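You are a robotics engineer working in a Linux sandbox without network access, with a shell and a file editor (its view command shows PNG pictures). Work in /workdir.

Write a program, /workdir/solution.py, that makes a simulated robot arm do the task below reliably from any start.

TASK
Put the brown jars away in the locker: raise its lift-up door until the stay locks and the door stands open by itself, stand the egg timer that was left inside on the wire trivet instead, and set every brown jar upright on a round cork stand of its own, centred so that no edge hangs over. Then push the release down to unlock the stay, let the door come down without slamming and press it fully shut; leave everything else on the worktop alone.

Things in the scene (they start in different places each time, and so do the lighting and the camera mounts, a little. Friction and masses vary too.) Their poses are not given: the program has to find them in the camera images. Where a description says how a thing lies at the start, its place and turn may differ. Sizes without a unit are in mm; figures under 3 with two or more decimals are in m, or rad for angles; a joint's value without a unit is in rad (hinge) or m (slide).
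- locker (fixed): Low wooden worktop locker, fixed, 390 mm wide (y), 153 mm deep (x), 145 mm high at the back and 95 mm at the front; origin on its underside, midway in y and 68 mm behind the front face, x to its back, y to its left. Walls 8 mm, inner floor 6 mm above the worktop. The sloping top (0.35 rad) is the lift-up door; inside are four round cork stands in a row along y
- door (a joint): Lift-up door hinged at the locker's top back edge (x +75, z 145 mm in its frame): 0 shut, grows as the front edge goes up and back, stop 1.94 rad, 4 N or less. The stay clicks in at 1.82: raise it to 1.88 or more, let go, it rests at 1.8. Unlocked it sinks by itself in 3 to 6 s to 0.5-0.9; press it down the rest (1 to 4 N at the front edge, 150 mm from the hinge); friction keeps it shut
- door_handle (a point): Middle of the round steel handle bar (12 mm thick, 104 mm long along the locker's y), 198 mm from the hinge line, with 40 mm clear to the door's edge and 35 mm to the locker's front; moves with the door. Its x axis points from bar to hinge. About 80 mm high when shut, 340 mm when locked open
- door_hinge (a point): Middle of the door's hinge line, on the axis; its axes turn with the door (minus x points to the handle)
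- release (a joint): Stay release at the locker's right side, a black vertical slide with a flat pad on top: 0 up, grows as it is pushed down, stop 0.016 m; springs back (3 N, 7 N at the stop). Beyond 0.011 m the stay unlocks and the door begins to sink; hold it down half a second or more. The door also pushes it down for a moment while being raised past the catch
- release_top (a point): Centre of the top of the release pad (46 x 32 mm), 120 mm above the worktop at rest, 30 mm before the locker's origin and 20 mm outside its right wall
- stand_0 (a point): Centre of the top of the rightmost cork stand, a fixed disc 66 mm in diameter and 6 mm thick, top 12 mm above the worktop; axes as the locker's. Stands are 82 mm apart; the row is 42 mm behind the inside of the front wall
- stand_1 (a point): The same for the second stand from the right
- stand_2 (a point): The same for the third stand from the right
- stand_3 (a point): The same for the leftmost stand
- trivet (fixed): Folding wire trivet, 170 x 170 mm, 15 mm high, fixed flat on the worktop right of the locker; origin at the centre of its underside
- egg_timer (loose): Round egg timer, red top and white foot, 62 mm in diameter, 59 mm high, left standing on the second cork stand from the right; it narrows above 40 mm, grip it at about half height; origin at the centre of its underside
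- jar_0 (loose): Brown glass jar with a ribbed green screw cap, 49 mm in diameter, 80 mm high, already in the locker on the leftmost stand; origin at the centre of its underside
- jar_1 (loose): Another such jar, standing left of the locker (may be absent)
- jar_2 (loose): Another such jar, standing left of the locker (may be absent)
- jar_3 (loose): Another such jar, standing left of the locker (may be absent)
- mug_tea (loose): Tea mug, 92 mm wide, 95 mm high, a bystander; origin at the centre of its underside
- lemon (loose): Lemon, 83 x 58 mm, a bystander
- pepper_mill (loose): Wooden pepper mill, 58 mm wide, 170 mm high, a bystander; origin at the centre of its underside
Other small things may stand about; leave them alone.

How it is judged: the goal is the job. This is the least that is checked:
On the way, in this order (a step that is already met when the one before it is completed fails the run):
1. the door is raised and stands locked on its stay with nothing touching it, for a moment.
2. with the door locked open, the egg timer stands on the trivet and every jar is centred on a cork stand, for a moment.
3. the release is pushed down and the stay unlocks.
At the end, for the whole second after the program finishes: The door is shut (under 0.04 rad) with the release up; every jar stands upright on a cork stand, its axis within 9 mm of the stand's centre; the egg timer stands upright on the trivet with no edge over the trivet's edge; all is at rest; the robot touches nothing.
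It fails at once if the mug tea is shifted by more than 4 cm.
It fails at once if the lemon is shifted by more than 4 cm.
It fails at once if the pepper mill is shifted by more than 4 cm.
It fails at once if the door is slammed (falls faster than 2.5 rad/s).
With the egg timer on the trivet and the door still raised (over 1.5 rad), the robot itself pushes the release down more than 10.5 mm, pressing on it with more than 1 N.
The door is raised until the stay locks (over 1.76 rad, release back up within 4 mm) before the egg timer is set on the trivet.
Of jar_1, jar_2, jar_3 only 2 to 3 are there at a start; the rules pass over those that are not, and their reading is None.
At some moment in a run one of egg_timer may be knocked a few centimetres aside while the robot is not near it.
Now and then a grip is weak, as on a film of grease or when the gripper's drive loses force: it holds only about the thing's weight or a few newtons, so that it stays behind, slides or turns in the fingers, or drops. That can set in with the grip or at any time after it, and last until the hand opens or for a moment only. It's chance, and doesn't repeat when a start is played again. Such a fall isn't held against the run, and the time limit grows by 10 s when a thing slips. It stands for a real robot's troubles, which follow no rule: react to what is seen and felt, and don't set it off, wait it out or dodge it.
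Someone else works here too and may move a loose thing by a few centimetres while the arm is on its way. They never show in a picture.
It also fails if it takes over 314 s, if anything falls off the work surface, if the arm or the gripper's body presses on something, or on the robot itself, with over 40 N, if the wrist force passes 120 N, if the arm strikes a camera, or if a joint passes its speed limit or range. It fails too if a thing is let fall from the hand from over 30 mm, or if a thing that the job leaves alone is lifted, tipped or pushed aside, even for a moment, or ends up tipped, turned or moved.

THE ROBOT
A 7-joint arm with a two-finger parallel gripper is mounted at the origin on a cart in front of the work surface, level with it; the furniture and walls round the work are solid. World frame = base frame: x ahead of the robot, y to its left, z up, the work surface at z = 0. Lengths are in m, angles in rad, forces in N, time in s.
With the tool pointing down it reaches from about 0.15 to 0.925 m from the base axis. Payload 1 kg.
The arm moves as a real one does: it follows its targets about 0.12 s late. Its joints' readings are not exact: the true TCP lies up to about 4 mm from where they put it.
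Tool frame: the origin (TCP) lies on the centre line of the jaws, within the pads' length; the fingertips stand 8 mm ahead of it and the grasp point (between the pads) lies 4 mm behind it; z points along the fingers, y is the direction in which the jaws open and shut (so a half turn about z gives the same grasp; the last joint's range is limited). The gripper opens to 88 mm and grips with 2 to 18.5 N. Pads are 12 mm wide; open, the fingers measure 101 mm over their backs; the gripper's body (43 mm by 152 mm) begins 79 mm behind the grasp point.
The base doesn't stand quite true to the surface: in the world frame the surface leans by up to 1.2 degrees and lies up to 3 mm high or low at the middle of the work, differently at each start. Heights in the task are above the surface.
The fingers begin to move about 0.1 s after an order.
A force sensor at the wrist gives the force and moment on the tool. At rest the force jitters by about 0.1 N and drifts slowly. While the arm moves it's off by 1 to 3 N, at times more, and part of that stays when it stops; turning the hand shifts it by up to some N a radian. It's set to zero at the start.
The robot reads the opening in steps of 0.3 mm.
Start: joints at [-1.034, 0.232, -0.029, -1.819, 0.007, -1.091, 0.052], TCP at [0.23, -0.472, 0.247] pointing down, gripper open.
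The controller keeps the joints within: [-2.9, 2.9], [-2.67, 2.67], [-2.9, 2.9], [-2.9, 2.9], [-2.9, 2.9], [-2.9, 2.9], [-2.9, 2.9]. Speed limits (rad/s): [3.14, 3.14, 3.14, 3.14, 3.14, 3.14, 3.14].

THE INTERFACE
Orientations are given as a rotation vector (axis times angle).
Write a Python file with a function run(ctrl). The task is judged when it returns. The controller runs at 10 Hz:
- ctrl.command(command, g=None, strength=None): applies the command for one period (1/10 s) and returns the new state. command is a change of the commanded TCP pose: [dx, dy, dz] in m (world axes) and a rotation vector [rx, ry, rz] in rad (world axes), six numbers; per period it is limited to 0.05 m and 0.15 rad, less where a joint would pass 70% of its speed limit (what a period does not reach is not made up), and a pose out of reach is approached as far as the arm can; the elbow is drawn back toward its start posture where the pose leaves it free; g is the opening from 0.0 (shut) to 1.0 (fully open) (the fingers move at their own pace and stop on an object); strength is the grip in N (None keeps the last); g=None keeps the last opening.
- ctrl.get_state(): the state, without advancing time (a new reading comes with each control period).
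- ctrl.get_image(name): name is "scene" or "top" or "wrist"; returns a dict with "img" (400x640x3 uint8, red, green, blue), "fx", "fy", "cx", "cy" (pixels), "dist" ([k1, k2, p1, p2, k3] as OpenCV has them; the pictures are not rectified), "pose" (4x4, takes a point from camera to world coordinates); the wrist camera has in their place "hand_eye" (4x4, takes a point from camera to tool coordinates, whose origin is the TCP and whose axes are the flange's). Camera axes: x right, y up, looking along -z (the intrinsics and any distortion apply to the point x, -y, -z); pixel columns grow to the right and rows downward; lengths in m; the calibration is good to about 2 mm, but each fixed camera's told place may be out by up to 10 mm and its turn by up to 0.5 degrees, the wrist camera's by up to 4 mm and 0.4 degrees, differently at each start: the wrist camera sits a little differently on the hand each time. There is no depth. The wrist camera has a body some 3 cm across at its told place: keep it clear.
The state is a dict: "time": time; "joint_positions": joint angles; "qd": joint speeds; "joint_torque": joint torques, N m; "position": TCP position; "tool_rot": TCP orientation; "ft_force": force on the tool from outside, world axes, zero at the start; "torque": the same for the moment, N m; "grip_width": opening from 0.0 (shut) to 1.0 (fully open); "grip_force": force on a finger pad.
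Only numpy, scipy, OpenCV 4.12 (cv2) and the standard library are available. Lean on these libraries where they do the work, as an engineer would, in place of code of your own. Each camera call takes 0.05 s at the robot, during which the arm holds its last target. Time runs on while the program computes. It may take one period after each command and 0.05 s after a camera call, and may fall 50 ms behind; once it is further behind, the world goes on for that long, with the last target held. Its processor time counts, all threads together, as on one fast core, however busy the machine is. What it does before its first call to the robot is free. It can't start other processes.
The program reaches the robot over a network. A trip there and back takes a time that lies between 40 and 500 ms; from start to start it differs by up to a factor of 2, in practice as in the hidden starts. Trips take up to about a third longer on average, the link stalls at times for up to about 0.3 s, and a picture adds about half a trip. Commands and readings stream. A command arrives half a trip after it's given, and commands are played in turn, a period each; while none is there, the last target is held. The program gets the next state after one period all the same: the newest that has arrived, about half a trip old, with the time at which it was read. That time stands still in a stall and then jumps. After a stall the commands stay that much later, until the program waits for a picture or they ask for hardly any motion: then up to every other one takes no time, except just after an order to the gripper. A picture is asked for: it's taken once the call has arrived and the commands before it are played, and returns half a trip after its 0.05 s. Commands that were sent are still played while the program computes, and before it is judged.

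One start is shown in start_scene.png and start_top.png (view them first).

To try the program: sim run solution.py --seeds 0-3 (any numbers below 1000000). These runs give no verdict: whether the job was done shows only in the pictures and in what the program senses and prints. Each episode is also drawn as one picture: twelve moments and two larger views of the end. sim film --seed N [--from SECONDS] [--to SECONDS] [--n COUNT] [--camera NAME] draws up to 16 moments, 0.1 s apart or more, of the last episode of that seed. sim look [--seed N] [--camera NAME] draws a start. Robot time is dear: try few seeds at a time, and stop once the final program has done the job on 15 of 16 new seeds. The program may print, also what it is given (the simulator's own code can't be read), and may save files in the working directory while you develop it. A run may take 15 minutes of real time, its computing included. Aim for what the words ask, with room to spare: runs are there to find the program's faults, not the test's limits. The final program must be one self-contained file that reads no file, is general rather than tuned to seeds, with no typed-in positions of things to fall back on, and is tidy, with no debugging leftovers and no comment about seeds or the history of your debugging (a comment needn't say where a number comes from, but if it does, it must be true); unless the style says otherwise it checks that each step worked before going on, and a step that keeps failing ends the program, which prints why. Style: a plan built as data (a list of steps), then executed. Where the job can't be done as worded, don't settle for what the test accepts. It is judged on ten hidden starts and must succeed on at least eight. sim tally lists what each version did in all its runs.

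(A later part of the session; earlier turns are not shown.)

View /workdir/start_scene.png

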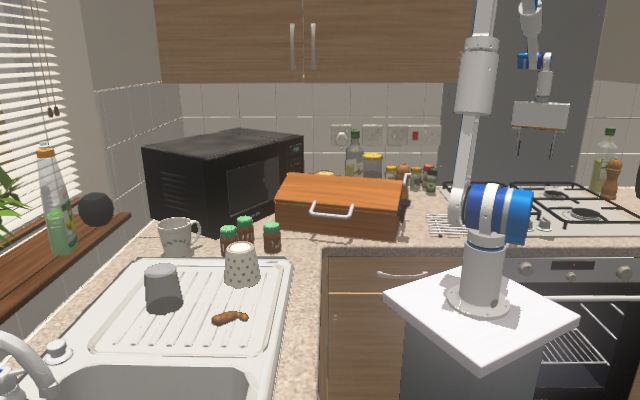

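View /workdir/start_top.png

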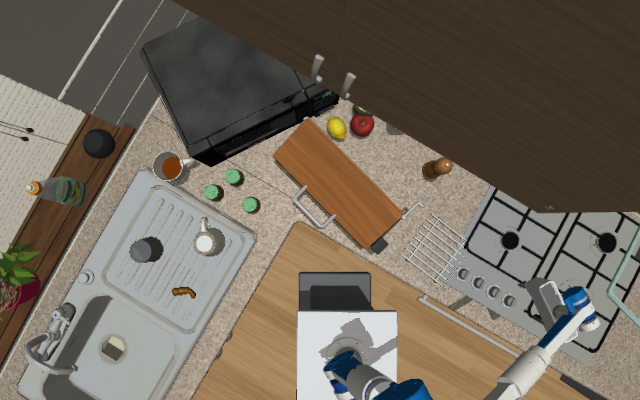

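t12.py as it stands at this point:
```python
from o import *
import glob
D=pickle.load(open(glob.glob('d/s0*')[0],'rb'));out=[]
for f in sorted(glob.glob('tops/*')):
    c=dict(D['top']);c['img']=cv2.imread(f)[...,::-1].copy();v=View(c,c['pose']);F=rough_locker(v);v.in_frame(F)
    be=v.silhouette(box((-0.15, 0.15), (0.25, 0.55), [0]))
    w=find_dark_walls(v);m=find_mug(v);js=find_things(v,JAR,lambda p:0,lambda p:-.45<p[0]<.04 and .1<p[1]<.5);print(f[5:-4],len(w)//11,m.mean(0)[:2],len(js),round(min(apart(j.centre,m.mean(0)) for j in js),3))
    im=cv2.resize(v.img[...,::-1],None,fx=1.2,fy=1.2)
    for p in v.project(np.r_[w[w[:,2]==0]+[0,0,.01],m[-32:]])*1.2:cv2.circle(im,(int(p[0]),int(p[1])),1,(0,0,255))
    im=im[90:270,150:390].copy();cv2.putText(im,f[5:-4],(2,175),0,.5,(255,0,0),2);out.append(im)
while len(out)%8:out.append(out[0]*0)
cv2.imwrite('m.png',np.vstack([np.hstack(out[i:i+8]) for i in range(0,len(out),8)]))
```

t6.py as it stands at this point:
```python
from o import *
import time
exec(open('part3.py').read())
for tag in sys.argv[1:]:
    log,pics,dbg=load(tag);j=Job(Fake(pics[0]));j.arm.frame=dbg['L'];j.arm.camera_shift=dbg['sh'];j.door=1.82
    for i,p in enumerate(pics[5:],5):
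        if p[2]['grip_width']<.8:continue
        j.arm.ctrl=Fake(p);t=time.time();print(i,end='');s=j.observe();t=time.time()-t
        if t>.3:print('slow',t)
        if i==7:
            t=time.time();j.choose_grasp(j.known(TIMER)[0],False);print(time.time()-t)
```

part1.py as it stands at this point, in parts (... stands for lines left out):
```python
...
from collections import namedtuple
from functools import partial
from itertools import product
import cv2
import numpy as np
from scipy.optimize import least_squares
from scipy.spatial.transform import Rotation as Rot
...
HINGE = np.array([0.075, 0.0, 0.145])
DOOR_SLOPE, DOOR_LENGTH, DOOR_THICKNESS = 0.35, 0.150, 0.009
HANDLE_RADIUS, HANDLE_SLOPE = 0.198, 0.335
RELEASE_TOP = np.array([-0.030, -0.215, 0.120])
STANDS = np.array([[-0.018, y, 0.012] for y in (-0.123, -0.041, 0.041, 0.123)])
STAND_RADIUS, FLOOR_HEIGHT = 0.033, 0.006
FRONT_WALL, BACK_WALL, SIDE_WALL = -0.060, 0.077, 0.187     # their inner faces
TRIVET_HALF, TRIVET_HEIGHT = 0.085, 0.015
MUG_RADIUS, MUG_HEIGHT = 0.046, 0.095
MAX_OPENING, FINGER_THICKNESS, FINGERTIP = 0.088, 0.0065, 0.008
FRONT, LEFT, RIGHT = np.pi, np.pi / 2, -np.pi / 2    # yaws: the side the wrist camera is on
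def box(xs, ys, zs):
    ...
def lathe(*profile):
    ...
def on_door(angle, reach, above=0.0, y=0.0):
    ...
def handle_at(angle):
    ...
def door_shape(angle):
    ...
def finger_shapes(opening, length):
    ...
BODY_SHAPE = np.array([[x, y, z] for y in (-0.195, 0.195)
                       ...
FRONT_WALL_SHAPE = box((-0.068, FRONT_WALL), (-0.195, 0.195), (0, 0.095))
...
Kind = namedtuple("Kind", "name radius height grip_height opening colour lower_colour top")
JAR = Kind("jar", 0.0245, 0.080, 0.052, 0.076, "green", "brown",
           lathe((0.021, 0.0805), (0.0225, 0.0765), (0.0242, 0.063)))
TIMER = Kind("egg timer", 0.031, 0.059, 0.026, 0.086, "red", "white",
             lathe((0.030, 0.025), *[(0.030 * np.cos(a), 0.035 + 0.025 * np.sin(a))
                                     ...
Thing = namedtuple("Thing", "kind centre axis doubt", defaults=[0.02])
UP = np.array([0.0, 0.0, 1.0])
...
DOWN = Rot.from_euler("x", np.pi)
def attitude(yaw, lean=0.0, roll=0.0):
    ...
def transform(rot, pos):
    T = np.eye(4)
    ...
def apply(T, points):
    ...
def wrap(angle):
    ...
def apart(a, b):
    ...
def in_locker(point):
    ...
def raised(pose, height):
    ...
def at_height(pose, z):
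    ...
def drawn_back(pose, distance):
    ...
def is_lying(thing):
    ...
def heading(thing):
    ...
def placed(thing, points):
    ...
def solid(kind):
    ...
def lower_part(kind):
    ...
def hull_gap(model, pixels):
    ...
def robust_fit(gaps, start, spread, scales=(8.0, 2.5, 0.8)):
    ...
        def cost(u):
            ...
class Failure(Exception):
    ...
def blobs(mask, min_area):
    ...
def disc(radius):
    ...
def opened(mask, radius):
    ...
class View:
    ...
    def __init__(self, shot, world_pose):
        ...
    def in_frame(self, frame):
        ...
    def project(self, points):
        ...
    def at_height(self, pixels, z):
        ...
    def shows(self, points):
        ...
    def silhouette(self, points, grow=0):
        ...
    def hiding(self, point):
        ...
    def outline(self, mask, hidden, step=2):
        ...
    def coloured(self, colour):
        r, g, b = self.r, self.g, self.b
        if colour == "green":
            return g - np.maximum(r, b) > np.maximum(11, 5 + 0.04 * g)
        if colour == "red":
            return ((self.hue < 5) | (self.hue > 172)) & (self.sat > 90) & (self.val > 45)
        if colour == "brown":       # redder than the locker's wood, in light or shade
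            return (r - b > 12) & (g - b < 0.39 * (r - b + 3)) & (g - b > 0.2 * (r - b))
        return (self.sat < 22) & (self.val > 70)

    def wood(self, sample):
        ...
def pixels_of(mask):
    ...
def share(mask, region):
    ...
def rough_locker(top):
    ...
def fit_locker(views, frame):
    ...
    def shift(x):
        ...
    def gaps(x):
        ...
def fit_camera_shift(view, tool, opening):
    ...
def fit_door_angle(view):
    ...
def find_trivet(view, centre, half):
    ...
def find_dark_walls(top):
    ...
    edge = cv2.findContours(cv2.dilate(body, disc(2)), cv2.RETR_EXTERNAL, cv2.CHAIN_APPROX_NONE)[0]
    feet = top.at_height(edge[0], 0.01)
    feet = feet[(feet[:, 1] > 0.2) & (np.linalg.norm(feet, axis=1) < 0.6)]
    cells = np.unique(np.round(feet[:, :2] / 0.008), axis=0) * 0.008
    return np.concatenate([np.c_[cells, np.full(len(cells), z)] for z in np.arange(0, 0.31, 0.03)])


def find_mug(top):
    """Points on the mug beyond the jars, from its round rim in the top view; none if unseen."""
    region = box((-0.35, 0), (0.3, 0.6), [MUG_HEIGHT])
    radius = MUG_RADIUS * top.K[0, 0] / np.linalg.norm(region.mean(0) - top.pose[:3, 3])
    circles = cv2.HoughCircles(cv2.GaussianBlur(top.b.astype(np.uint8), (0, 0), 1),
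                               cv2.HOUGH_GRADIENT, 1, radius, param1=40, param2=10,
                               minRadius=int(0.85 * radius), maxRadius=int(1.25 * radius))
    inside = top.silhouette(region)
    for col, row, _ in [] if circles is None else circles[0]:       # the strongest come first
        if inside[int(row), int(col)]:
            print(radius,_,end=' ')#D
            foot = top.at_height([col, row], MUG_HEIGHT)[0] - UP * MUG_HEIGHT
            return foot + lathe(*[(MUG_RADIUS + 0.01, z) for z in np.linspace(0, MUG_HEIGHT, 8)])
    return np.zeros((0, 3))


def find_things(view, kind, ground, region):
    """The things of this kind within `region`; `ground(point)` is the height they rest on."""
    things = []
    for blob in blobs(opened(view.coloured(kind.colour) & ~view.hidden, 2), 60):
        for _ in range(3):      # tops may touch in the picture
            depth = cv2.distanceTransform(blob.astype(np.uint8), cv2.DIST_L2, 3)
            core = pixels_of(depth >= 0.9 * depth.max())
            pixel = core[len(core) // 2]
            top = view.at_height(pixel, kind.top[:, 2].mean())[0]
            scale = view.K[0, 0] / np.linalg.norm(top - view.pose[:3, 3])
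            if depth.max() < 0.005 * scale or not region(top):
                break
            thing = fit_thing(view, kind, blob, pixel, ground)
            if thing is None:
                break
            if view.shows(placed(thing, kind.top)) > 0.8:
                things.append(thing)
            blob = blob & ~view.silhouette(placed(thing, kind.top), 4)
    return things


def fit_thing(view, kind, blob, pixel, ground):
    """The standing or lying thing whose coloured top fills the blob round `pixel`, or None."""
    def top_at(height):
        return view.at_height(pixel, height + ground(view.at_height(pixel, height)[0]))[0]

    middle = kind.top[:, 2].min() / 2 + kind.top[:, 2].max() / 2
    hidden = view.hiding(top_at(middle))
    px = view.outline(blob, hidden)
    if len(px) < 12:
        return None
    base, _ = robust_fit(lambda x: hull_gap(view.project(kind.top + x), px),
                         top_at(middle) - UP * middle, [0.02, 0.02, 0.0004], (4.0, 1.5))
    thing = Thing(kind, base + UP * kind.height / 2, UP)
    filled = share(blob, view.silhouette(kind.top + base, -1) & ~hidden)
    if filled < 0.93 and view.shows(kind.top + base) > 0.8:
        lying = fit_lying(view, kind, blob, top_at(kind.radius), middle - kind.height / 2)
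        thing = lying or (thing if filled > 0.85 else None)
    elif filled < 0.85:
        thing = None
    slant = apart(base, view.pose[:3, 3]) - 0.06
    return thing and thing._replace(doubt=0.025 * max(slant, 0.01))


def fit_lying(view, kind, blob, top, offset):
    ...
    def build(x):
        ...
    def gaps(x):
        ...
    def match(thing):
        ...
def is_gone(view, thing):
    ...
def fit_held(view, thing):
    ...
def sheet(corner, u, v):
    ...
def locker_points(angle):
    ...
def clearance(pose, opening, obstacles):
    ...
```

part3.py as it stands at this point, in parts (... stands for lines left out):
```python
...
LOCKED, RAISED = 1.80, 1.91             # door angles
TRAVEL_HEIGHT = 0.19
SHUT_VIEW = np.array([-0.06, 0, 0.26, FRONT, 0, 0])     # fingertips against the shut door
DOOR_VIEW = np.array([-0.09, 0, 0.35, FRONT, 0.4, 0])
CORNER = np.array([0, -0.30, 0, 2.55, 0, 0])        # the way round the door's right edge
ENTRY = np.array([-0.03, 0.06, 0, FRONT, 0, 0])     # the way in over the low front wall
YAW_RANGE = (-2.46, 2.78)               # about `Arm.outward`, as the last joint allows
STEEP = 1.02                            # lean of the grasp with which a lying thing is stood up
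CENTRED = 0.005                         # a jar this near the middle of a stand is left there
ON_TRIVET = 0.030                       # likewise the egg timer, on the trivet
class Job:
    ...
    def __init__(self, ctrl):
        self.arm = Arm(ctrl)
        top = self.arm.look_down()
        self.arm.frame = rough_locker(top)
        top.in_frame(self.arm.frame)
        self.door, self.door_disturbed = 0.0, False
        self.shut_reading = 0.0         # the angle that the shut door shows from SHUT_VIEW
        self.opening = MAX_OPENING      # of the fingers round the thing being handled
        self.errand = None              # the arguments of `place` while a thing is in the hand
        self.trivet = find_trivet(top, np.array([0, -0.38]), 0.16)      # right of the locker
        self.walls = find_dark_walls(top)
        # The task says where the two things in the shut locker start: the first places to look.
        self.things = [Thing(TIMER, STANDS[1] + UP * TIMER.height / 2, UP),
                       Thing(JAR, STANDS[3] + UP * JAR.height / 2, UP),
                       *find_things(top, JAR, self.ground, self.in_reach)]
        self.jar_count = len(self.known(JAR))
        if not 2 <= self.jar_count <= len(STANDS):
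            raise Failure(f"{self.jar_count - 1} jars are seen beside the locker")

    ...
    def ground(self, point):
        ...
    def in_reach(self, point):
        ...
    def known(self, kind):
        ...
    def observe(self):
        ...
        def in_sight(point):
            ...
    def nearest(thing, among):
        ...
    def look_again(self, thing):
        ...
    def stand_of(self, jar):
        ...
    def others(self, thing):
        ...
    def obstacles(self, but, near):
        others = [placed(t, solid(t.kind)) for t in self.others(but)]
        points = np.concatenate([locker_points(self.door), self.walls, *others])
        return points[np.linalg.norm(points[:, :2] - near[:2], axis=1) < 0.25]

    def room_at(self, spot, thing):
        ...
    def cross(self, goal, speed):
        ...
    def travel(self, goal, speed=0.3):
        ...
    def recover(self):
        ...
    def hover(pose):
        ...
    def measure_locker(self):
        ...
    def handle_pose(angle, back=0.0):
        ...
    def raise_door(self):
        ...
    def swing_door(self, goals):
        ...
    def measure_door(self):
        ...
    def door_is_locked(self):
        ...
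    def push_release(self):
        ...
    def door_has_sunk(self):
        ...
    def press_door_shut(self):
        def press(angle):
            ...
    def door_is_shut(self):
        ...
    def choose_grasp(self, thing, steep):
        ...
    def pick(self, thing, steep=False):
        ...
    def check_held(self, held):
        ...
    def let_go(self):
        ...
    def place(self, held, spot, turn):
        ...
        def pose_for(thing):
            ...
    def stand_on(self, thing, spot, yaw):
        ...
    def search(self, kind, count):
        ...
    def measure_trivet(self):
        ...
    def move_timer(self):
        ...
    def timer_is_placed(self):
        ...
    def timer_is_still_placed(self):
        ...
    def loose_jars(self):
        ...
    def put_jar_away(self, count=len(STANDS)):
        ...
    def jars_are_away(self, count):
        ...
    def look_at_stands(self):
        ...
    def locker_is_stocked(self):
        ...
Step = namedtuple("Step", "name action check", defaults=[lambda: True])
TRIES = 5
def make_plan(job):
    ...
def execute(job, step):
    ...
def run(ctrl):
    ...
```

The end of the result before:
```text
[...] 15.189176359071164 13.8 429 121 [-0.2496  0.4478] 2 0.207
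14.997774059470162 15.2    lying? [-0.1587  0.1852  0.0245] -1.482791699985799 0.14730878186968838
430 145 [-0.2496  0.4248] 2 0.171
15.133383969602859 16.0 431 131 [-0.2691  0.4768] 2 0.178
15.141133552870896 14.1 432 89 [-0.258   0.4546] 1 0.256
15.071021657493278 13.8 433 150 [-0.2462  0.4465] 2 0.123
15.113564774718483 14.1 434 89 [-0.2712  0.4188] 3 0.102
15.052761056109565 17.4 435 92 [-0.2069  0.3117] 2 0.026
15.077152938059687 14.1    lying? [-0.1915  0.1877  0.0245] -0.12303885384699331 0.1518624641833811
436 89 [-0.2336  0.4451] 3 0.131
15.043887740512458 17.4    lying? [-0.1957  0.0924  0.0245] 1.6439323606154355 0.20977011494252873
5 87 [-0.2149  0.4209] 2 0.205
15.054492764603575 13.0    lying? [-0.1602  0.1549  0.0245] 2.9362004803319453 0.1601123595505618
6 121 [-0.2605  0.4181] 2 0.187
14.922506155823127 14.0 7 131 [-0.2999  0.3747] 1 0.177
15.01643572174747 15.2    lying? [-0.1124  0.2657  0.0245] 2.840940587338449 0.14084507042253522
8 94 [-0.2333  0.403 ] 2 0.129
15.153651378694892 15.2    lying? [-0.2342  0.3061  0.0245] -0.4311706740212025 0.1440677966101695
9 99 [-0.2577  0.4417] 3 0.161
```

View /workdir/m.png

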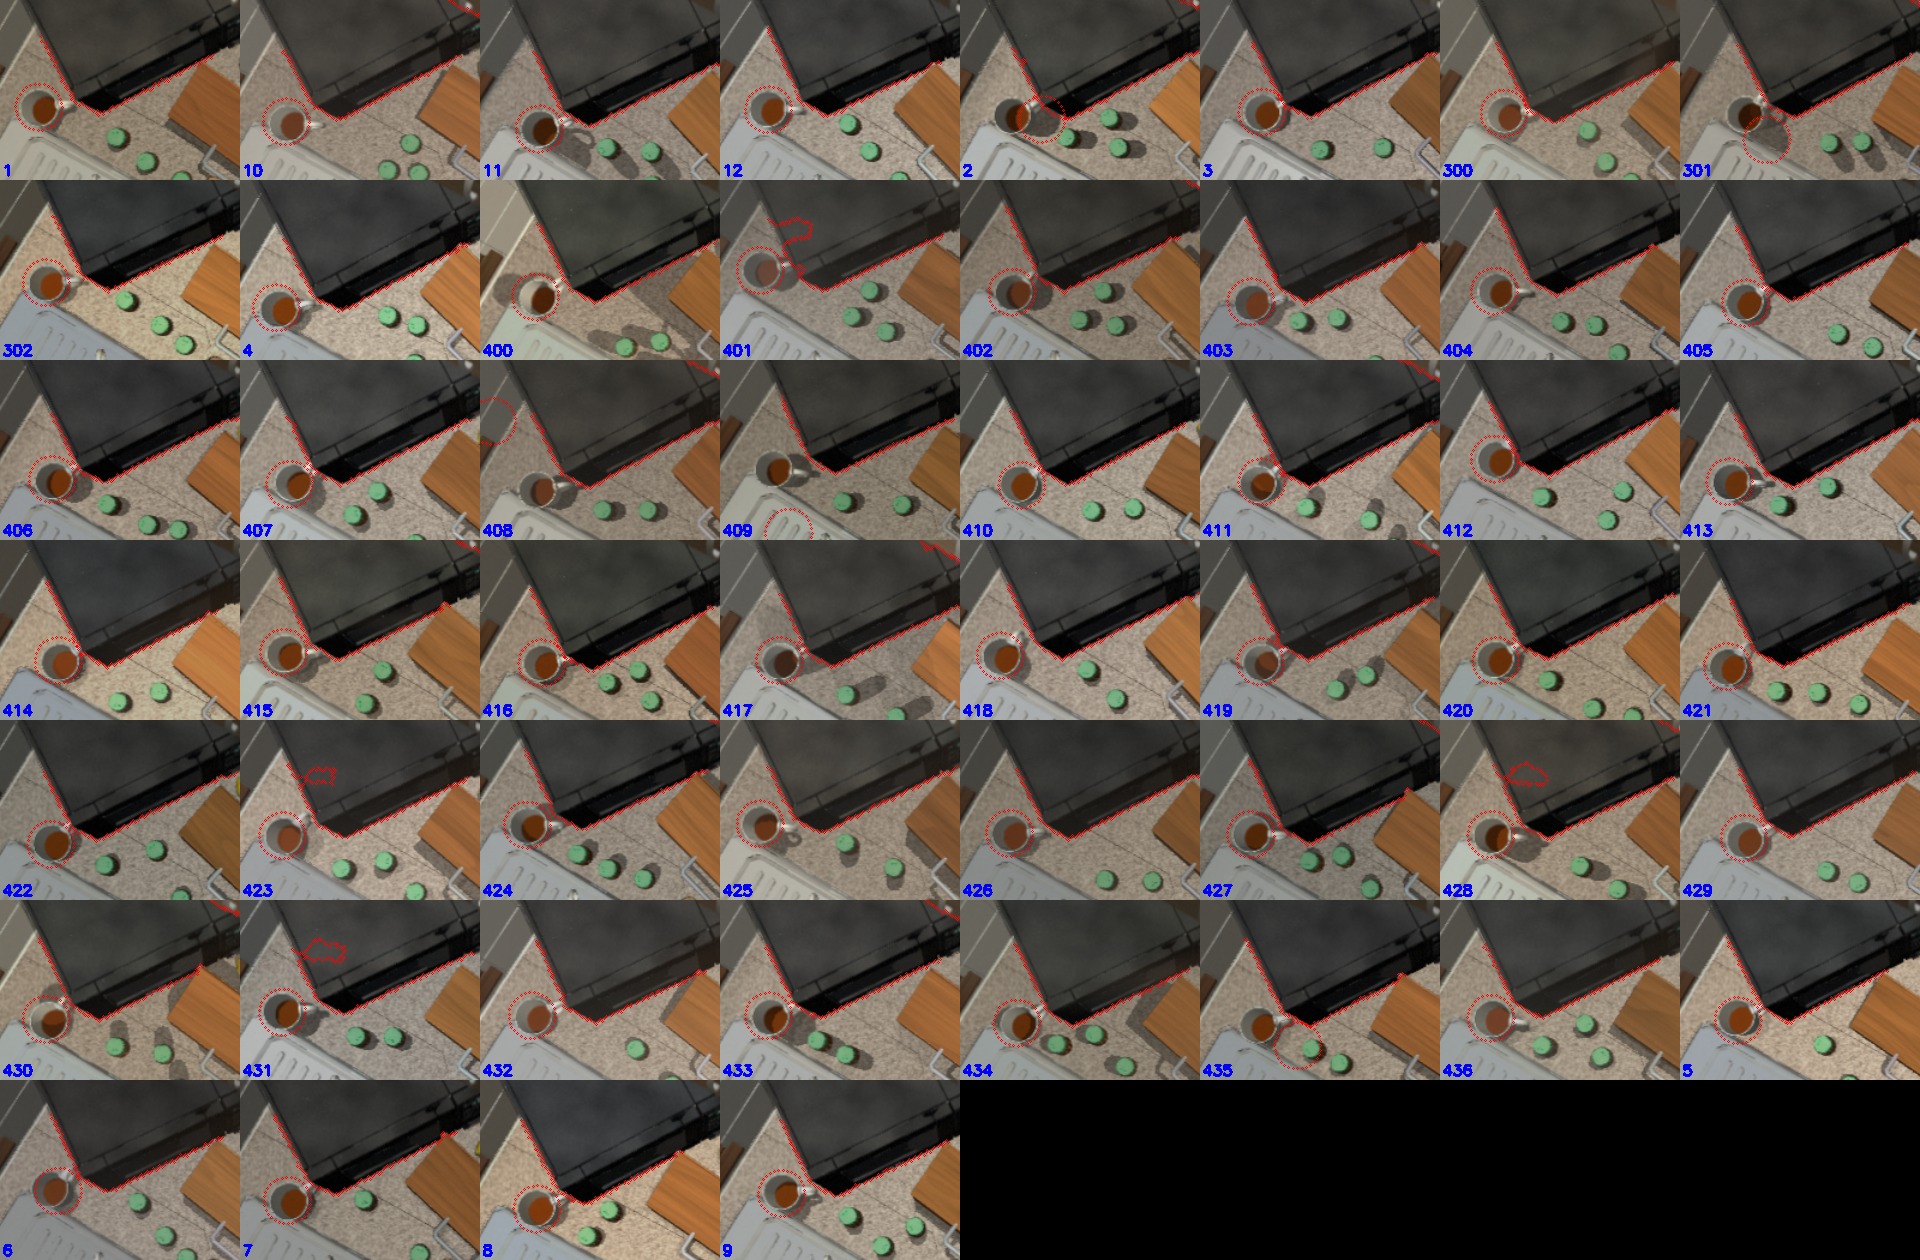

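```bash
cd /workdir && python3 - <<'E'
s=open('part1.py').read()
a=s.index('def find_mug');b=s.index('def find_things')
s=s[:a]+'''def find_mug(top):
    """Points on the mug beyond the jars: the strongest circle round the reddest spot, its tea."""
    region = box((-0.38, -0.1), (0.3, 0.53), [MUG_HEIGHT])
    redness = cv2.GaussianBlur((top.r - top.g) / (top.r + 20), (0, 0), 4)
    tea = pixels_of(top.silhouette(region))[redness[top.silhouette(region)].argmax()]
    radius = MUG_RADIUS * top.K[0, 0] / np.linalg.norm(region.mean(0) - top.pose[:3, 3])
    circles = cv2.HoughCircles(top.b.astype(np.uint8), cv2.HOUGH_GRADIENT, 1, radius / 2, param1=40,
                               param2=10, minRadius=int(0.85 * radius), maxRadius=int(1.2 * radius))
    centres = [] if circles is None else circles[0, :, :2]
    centre = next((c for c in centres if apart(c, tea) < 0.55 * radius), tea)
    foot = top.at_height(centre, MUG_HEIGHT)[0] - UP * MUG_HEIGHT
    return foot + lathe(*[(MUG_RADIUS + 0.008, z) for z in np.linspace(0, MUG_HEIGHT, 8)])


'''+s[b:]
s=s.replace('''            return g - np.maximum(r, b) > np.maximum(11, 5 + 0.04 * g)
''','''            greenness = g - np.maximum(r, b)
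            lit = opened(greenness > np.maximum(11, 5 + 0.04 * g), 1).astype(np.uint8)
            return (cv2.dilate(lit, disc(5)) > 0) & (greenness > 3 + 0.05 * g)   # and shaded sides
''')
s=s.replace("(self.hue < 5) | (self.hue > 172)","(self.hue < 8) | (self.hue > 172)")
s=s.replace('''    filled = share(blob, view.silhouette(kind.top + base, -1) & ~hidden)
''','''    filled = share(blob, view.silhouette(kind.top * [0.88, 0.88, 1] + base) & ~hidden)
    print('   fit',kind.name,(base*1000).round(),'filled %.2f'%filled,'old %.2f'%share(blob, view.silhouette(kind.top + base, -1) & ~hidden),'shows %.2f'%view.shows(kind.top + base),'agreed %.2f'%_)#D
''')
open('part1.py','w').write(s)
s=open('part3.py').read()
s=s.replace("self.walls = find_dark_walls(top)","self.fixtures = np.r_[find_dark_walls(top), find_mug(top)]").replace("self.walls","self.fixtures")
open('part3.py','w').write(s)
E
sed -i 's/.1<p\[1\]<.5/-.5<p[1]<.5/' t12.py; python3 t12.py > o12.txt; grep -v fit o12.txt | awk '{printf "%s:%s(%s) ",$1,$(NF-1),$NF}'; grep fit o12.txt | grep -o 'filled ....' | sort | uniq -c;  grep fit o12.txt | grep -o 'old ....' | sort | uniq -c|head -4; python3 t6.py 249812 510625 328423 332221 439388 160235 504963 219161 > o6.txt; grep -B1 lying o6.txt; echo; grep fit o6.txt | grep -v 'filled \(1\|0.9[7-9]\)' | grep 'shows \(1\|0.[89]\)'
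```

View /workdir/m.png

```text
1:3(0.198) 10:3(0.265) 11:3(0.161) 12:3(0.182) 2:3(0.135) 3:2(0.155) lying?:-1.485461091654486(0.1278409090909091) lying?:-0.6365774793044026(0.1908831908831909) 300:3(0.199) 301:2(0.2) 302:3(0.184) 4:3(0.258) 400:3(0.201) 401:3(0.242) lying?:-0.6711670276043875(0.1527777777777778) 402:3(0.163) lying?:-1.4534588531973942(0.10803324099722991) 403:3(0.108) 404:3(0.166) 405:2(0.231) 406:3(0.134) 407:3(0.159) 408:2(0.161) 409:2(0.181) 410:2(0.186) 411:3(0.12) 412:3(0.143) 413:2(0.123) 414:2(0.168) 415:2(0.224) 416:3(0.16) 417:2(0.172) 418:2(0.207) 419:2(0.184) 420:3(0.097) 421:3(0.12) 422:3(0.131) 423:3(0.154) 424:3(0.13) 425:2(0.2) 426:2(0.252) 427:3(0.159) 428:2(0.214) 429:2(0.205) lying?:-1.6007706965998445(0.16201117318435754) 430:3(0.169) 431:2(0.184) 432:2(0.261) lying?:2.7998332370857346(0.16326530612244897) 433:3(0.113) 434:3(0.099) 435:2(0.103) lying?:0.7600419156312446(0.24719101123595505) 436:3(0.117) 5:2(0.211) 6:3(0.211) 7:2(0.174) 8:2(0.132) 9:3(0.164)       1 filled 0.89
      4 filled 0.92
      7 filled 0.93
      8 filled 0.94
     11 filled 0.95
     15 filled 0.96
     24 filled 0.97
     26 filled 0.98
     21 filled 0.99
     17 filled 1.00
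      1 old 0.89
      4 old 0.92
      6 old 0.93
     14 old 0.94
15   fit jar [-31.  49.  12.] filled 0.39 old 0.38 shows 1.00 agreed 0.39
   lying? [-0.0207  0.0431  0.0359] 1.562336324984234 0.9055826152116898
--
   fit jar [-33.  62.  12.] filled 0.42 old 0.41 shows 1.00 agreed 0.26
   lying? [-0.0224  0.0425  0.0345] 1.569258886050808 0.8359528487229863
--
17   fit jar [-29.  73.  12.] filled 0.31 old 0.30 shows 1.00 agreed 0.15
   lying? [-0.0192  0.044   0.035 ] 1.5559203517634834 0.8809523809523809
--
23   fit jar [-32.  85.  12.] filled 0.42 old 0.41 shows 1.00 agreed 0.29
   lying? [-0.0223  0.0424  0.0345] 1.5730805685472173 0.8422071636011617
--
24   fit jar [-28.  73.  12.] filled 0.31 old 0.30 shows 1.00 agreed 0.16
   lying? [-0.0192  0.0438  0.0349] 1.5541644365426404 0.885263535317318
--
26   fit jar [-41.  54.  12.] filled 0.37 old 0.38 shows 1.00 agreed 0.34
   lying? [-0.0216  0.0417  0.0335] 1.5231193964505758 0.8825882762219517
--
   fit jar [-181.  195.   -0.] filled 0.86 old 0.81 shows 0.84 agreed 0.48
   lying? [-0.1424  0.2024  0.0254] 2.9931838291849977 0.51143583227446
--
   fit jar [-157.  147.   -0.] filled 0.41 old 0.40 shows 1.00 agreed 0.32
   lying? [-0.1404  0.1545  0.0231] 3.011364826171668 0.9021052631578947
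--
30   fit jar [-193.  164.   -0.] filled 0.76 old 0.70 shows 1.00 agreed 0.48
   lying? [-0.1439  0.1552  0.0248] 3.0291610796793886 0.9256410256410257
--
31   fit jar [-212.  153.   -1.] filled 0.50 old 0.44 shows 1.00 agreed 0.16
   lying? [-0.1433  0.1531  0.0249] 3.0306728796106595 0.8365067275958366
--
30   fit jar [-16. 122.  12.] filled 0.92 old 0.90 shows 1.00 agreed 0.80
   lying? [-0.0109  0.129   0.0309] 0.4570060611893879 0.7214765100671141
   fit jar [-19. -42.  12.] filled 0.50 old 0.49 shows 1.00 agreed 0.62
   lying? [-0.0132 -0.052   0.0303] 0.10994989534482946 0.007736943907156673
   fit jar [ 3. 42. 12.] filled 0.58 old 0.54 shows 1.00 agreed 0.21
   lying? [0.0506 0.0422 0.0303] 2.981154709529198 0.0019860973187686196
--
31   fit jar [-16. 122.  12.] filled 0.92 old 0.90 shows 1.00 agreed 0.80
   lying? [-0.0108  0.1284  0.0309] 0.4752191374972311 0.7186379928315412
   fit jar [-19. -42.  12.] filled 0.51 old 0.49 shows 1.00 agreed 0.62
   lying? [-0.0133 -0.0517  0.0303] 0.10041663791415155 0.007561436672967864
   fit jar [-16.  41.  12.] filled 0.54 old 0.53 shows 1.00 agreed 0.63
   lying? [0.0519 0.0415 0.0302] 2.958161969431269 0.001
--
   fit jar [  6. -43.  12.] filled 0.51 old 0.49 shows 1.00 agreed 0.30
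   lying? [ 0.0267 -0.0186  0.0305] -1.4289932186798737 0.4868204283360791
--
   fit jar [  6. -43.  12.] filled 0.51 old 0.49 shows 1.00 agreed 0.28
   lying? [ 0.031  -0.0178  0.0307] -2.0660649282145416 0.48663967611336034
--
   fit jar [  6. -42.  12.] filled 0.42 old 0.40 shows 1.00 agreed 0.28
   lying? [ 0.0378 -0.0189  0.0312] -1.8478492690767638 0.5103626943005182
--
   fit jar [ -18. -122.   12.] filled 0.78 old 0.75 shows 1.00 agreed 0.73
   lying? [ 0.0199 -0.176   0.0316] 1.8223954944119667 0.7853260869565217
   fit jar [  7. -43.  12.] filled 0.43 old 0.40 shows 1.00 agreed 0.32
   lying? [ 0.0346 -0.0723  0.0311] 1.6246867645296428 0.5372750642673522
   fit jar [-21. -40.  12.] filled 0.08 old 0.09 shows 1.00 agreed 0.44
   lying? [ 0.0283 -0.0335  0.0311] -1.9092971907308949 0.5324881141045958
--
16   fit jar [27. 52.  6.] filled 0.31 old 0.30 shows 1.00 agreed 0.22
   lying? [0.0466 0.0198 0.0294] 1.6276931214846877 0.9072501632919661
--
   fit jar [25. 41.  6.] filled 0.42 old 0.40 shows 1.00 agreed 0.18
   lying? [0.0423 0.0163 0.0311] 1.6308411714778126 0.8934060485870104
--
18   fit jar [25. 51.  6.] filled 0.29 old 0.28 shows 1.00 agreed 0.18
   lying? [0.0463 0.0192 0.029 ] 1.6053160543248095 0.8571428571428571
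--
   fit jar [25. 41.  6.] filled 0.42 old 0.40 shows 1.00 agreed 0.20
   lying? [0.0421 0.0163 0.0312] 1.631303462680668 0.893722194760257
--
25   fit jar [25. 51.  6.] filled 0.29 old 0.29 shows 1.00 agreed 0.18
   lying? [0.0458 0.02   0.0288] 1.611393361815552 0.8869329722410291
--
   fit jar [22. 64.  6.] filled 0.44 old 0.42 shows 1.00 agreed 0.38
   lying? [0.0423 0.016  0.031 ] 1.6277337786806083 0.8873031496062992
--
   fit jar [25. 51.  6.] filled 0.29 old 0.28 shows 1.00 agreed 0.20
   lying? [0.046  0.0192 0.0291] 1.6030392377289395 0.87017310252996
--
   fit jar [18. 33.  6.] filled 0.37 old 0.36 shows 1.00 agreed 0.35
   lying? [0.0447 0.0197 0.0295] 1.5895015985673193 0.9196525515743756
--
   fit jar [ 3. 57. 12.] filled 0.28 old 0.28 shows 0.86 agreed 0.13
   lying? [0.0466 0.0195 0.0277] 1.5728496056802477 0.8684014869888476
--
   fit jar [-151.  125.   -0.] filled 0.40 old 0.38 shows 1.00 agreed 0.34
   lying? [-0.1422  0.1529  0.0236] -2.9600994062323025 0.8907945397269863
--
   fit jar [-193.  143.   -0.] filled 0.76 old 0.69 shows 1.00 agreed 0.44
   lying? [-0.1437  0.1533  0.0247] -2.9153926164163244 0.8673218673218673
--
   fit jar [-210.  134.   -1.] filled 0.49 old 0.42 shows 1.00 agreed 0.22
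   lying? [-0.1435  0.1524  0.0243] -2.911120823475411 0.8286755771567437
--
64   fit jar [ -21. -123.   12.] filled 0.85 old 0.82 shows 1.00 agreed 0.76
   lying? [-0.0167 -0.1308  0.0306] -0.49379743268586856 0.7224770642201835
   fit jar [  8. -42.  12.] filled 0.40 old 0.38 shows 1.00 agreed 0.37
   lying? [-0.013  -0.055   0.0302] 0.3019850233494261 0.0017667844522968198
   fit jar [ 8. 43. 12.] filled 0.42 old 0.40 shows 1.00 agreed 0.33
   lying? [0.0493 0.037  0.0301] 2.7506128568624786 0.0009596928982725527
--
65   fit jar [ -21. -122.   12.] filled 0.85 old 0.82 shows 1.00 agreed 0.76
   lying? [-0.0163 -0.13    0.0306] -0.5177955648399328 0.7253948967193196
   fit jar [  8. -42.  12.] filled 0.40 old 0.39 shows 1.00 agreed 0.33
   lying? [-0.0128 -0.0548  0.0302] 0.30230546918523293 0.005190311418685121
   fit jar [ 8. 44. 12.] filled 0.41 old 0.40 shows 1.00 agreed 0.33
   lying? [0.0493 0.0369 0.0302] 2.7396258532361406 0.0

15   fit jar [-31.  49.  12.] filled 0.39 old 0.38 shows 1.00 agreed 0.39
   fit jar [-33.  62.  12.] filled 0.42 old 0.41 shows 1.00 agreed 0.26
17   fit jar [-29.  73.  12.] filled 0.31 old 0.30 shows 1.00 agreed 0.15
23   fit jar [-32.  85.  12.] filled 0.42 old 0.41 shows 1.00 agreed 0.29
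24   fit jar [-28.  73.  12.] filled 0.31 old 0.30 shows 1.00 agreed 0.16
26   fit jar [-41.  54.  12.] filled 0.37 old 0.38 shows 1.00 agreed 0.34
   fit jar [-181.  195.   -0.] filled 0.86 old 0.81 shows 0.84 agreed 0.48
   fit jar [-157.  147.   -0.] filled 0.41 old 0.40 shows 1.00 agreed 0.32
30   fit jar [-193.  164.   -0.] filled 0.76 old 0.70 shows 1.00 agreed 0.48
31   fit jar [-212.  153.   -1.] filled 0.50 old 0.44 shows 1.00 agreed 0.16
30   fit jar [-16. 122.  12.] filled 0.92 old 0.90 shows 1.00 agreed 0.80
   fit jar [-19. -42.  12.] filled 0.50 old 0.49 shows 1.00 agreed 0.62
   fit jar [ 3. 42. 12.] filled 0.58 old 0.54 shows 1.00 agreed 0.21
31   fit jar [-16. 122.  12.] filled 0.92 old 0.90 shows 1.00 agreed 0.80
   fit jar [-19. -42.  12.] filled 0.51 old 0.49 shows 1.00 agreed 0.62
   fit jar [-16.  41.  12.] filled 0.54 old 0.53 shows 1.00 agreed 0.63
   fit jar [-173.  250.   -0.] filled 0.96 old 0.95 shows 1.00 agreed 1.00
   fit jar [  6. -43.  12.] filled 0.51 old 0.49 shows 1.00 agreed 0.30
   fit jar [  6. -43.  12.] filled 0.51 old 0.49 shows 1.00 agreed 0.28
   fit jar [-138.  272.   -0.] filled 0.94 old 0.94 shows 1.00 agreed 0.95
   fit jar [  6. -42.  12.] filled 0.42 old 0.40 shows 1.00 agreed 0.28
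   fit jar [ -18. -122.   12.] filled 0.78 old 0.75 shows 1.00 agreed 0.73
   fit jar [  7. -43.  12.] filled 0.43 old 0.40 shows 1.00 agreed 0.32
   fit jar [-21. -40.  12.] filled 0.08 old 0.09 shows 1.00 agreed 0.44
   fit jar [-211.  296.   -0.] filled 0.95 old 0.96 shows 1.00 agreed 0.95
   fit jar [-220.  183.   -0.] filled 0.96 old 0.96 shows 1.00 agreed 1.00
16   fit jar [27. 52.  6.] filled 0.31 old 0.30 shows 1.00 agreed 0.22
   fit jar [25. 41.  6.] filled 0.42 old 0.40 shows 1.00 agreed 0.18
18   fit jar [25. 51.  6.] filled 0.29 old 0.28 shows 1.00 agreed 0.18
   fit jar [25. 41.  6.] filled 0.42 old 0.40 shows 1.00 agreed 0.20
25   fit jar [25. 51.  6.] filled 0.29 old 0.29 shows 1.00 agreed 0.18
   fit jar [22. 64.  6.] filled 0.44 old 0.42 shows 1.00 agreed 0.38
   fit jar [25. 51.  6.] filled 0.29 old 0.28 shows 1.00 agreed 0.20
   fit jar [18. 33.  6.] filled 0.37 old 0.36 shows 1.00 agreed 0.35
   fit jar [ 3. 57. 12.] filled 0.28 old 0.28 shows 0.86 agreed 0.13
   fit jar [-151.  125.   -0.] filled 0.40 old 0.38 shows 1.00 agreed 0.34
   fit jar [-193.  143.   -0.] filled 0.76 old 0.69 shows 1.00 agreed 0.44
   fit jar [-210.  134.   -1.] filled 0.49 old 0.42 shows 1.00 agreed 0.22
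64   fit jar [ -21. -123.   12.] filled 0.85 old 0.82 shows 1.00 agreed 0.76
   fit jar [  8. -42.  12.] filled 0.40 old 0.38 shows 1.00 agreed 0.37
   fit jar [ 8. 43. 12.] filled 0.42 old 0.40 shows 1.00 agreed 0.33
65   fit jar [ -21. -122.   12.] filled 0.85 old 0.82 shows 1.00 agreed 0.76
   fit jar [  8. -42.  12.] filled 0.40 old 0.39 shows 1.00 agreed 0.33
   fit jar [ 8. 44. 12.] filled 0.41 old 0.40 shows 1.00 agreed 0.33
   fit jar [-161.  204.   -0.] filled 0.94 old 0.96 shows 1.00 agreed 0.90
```

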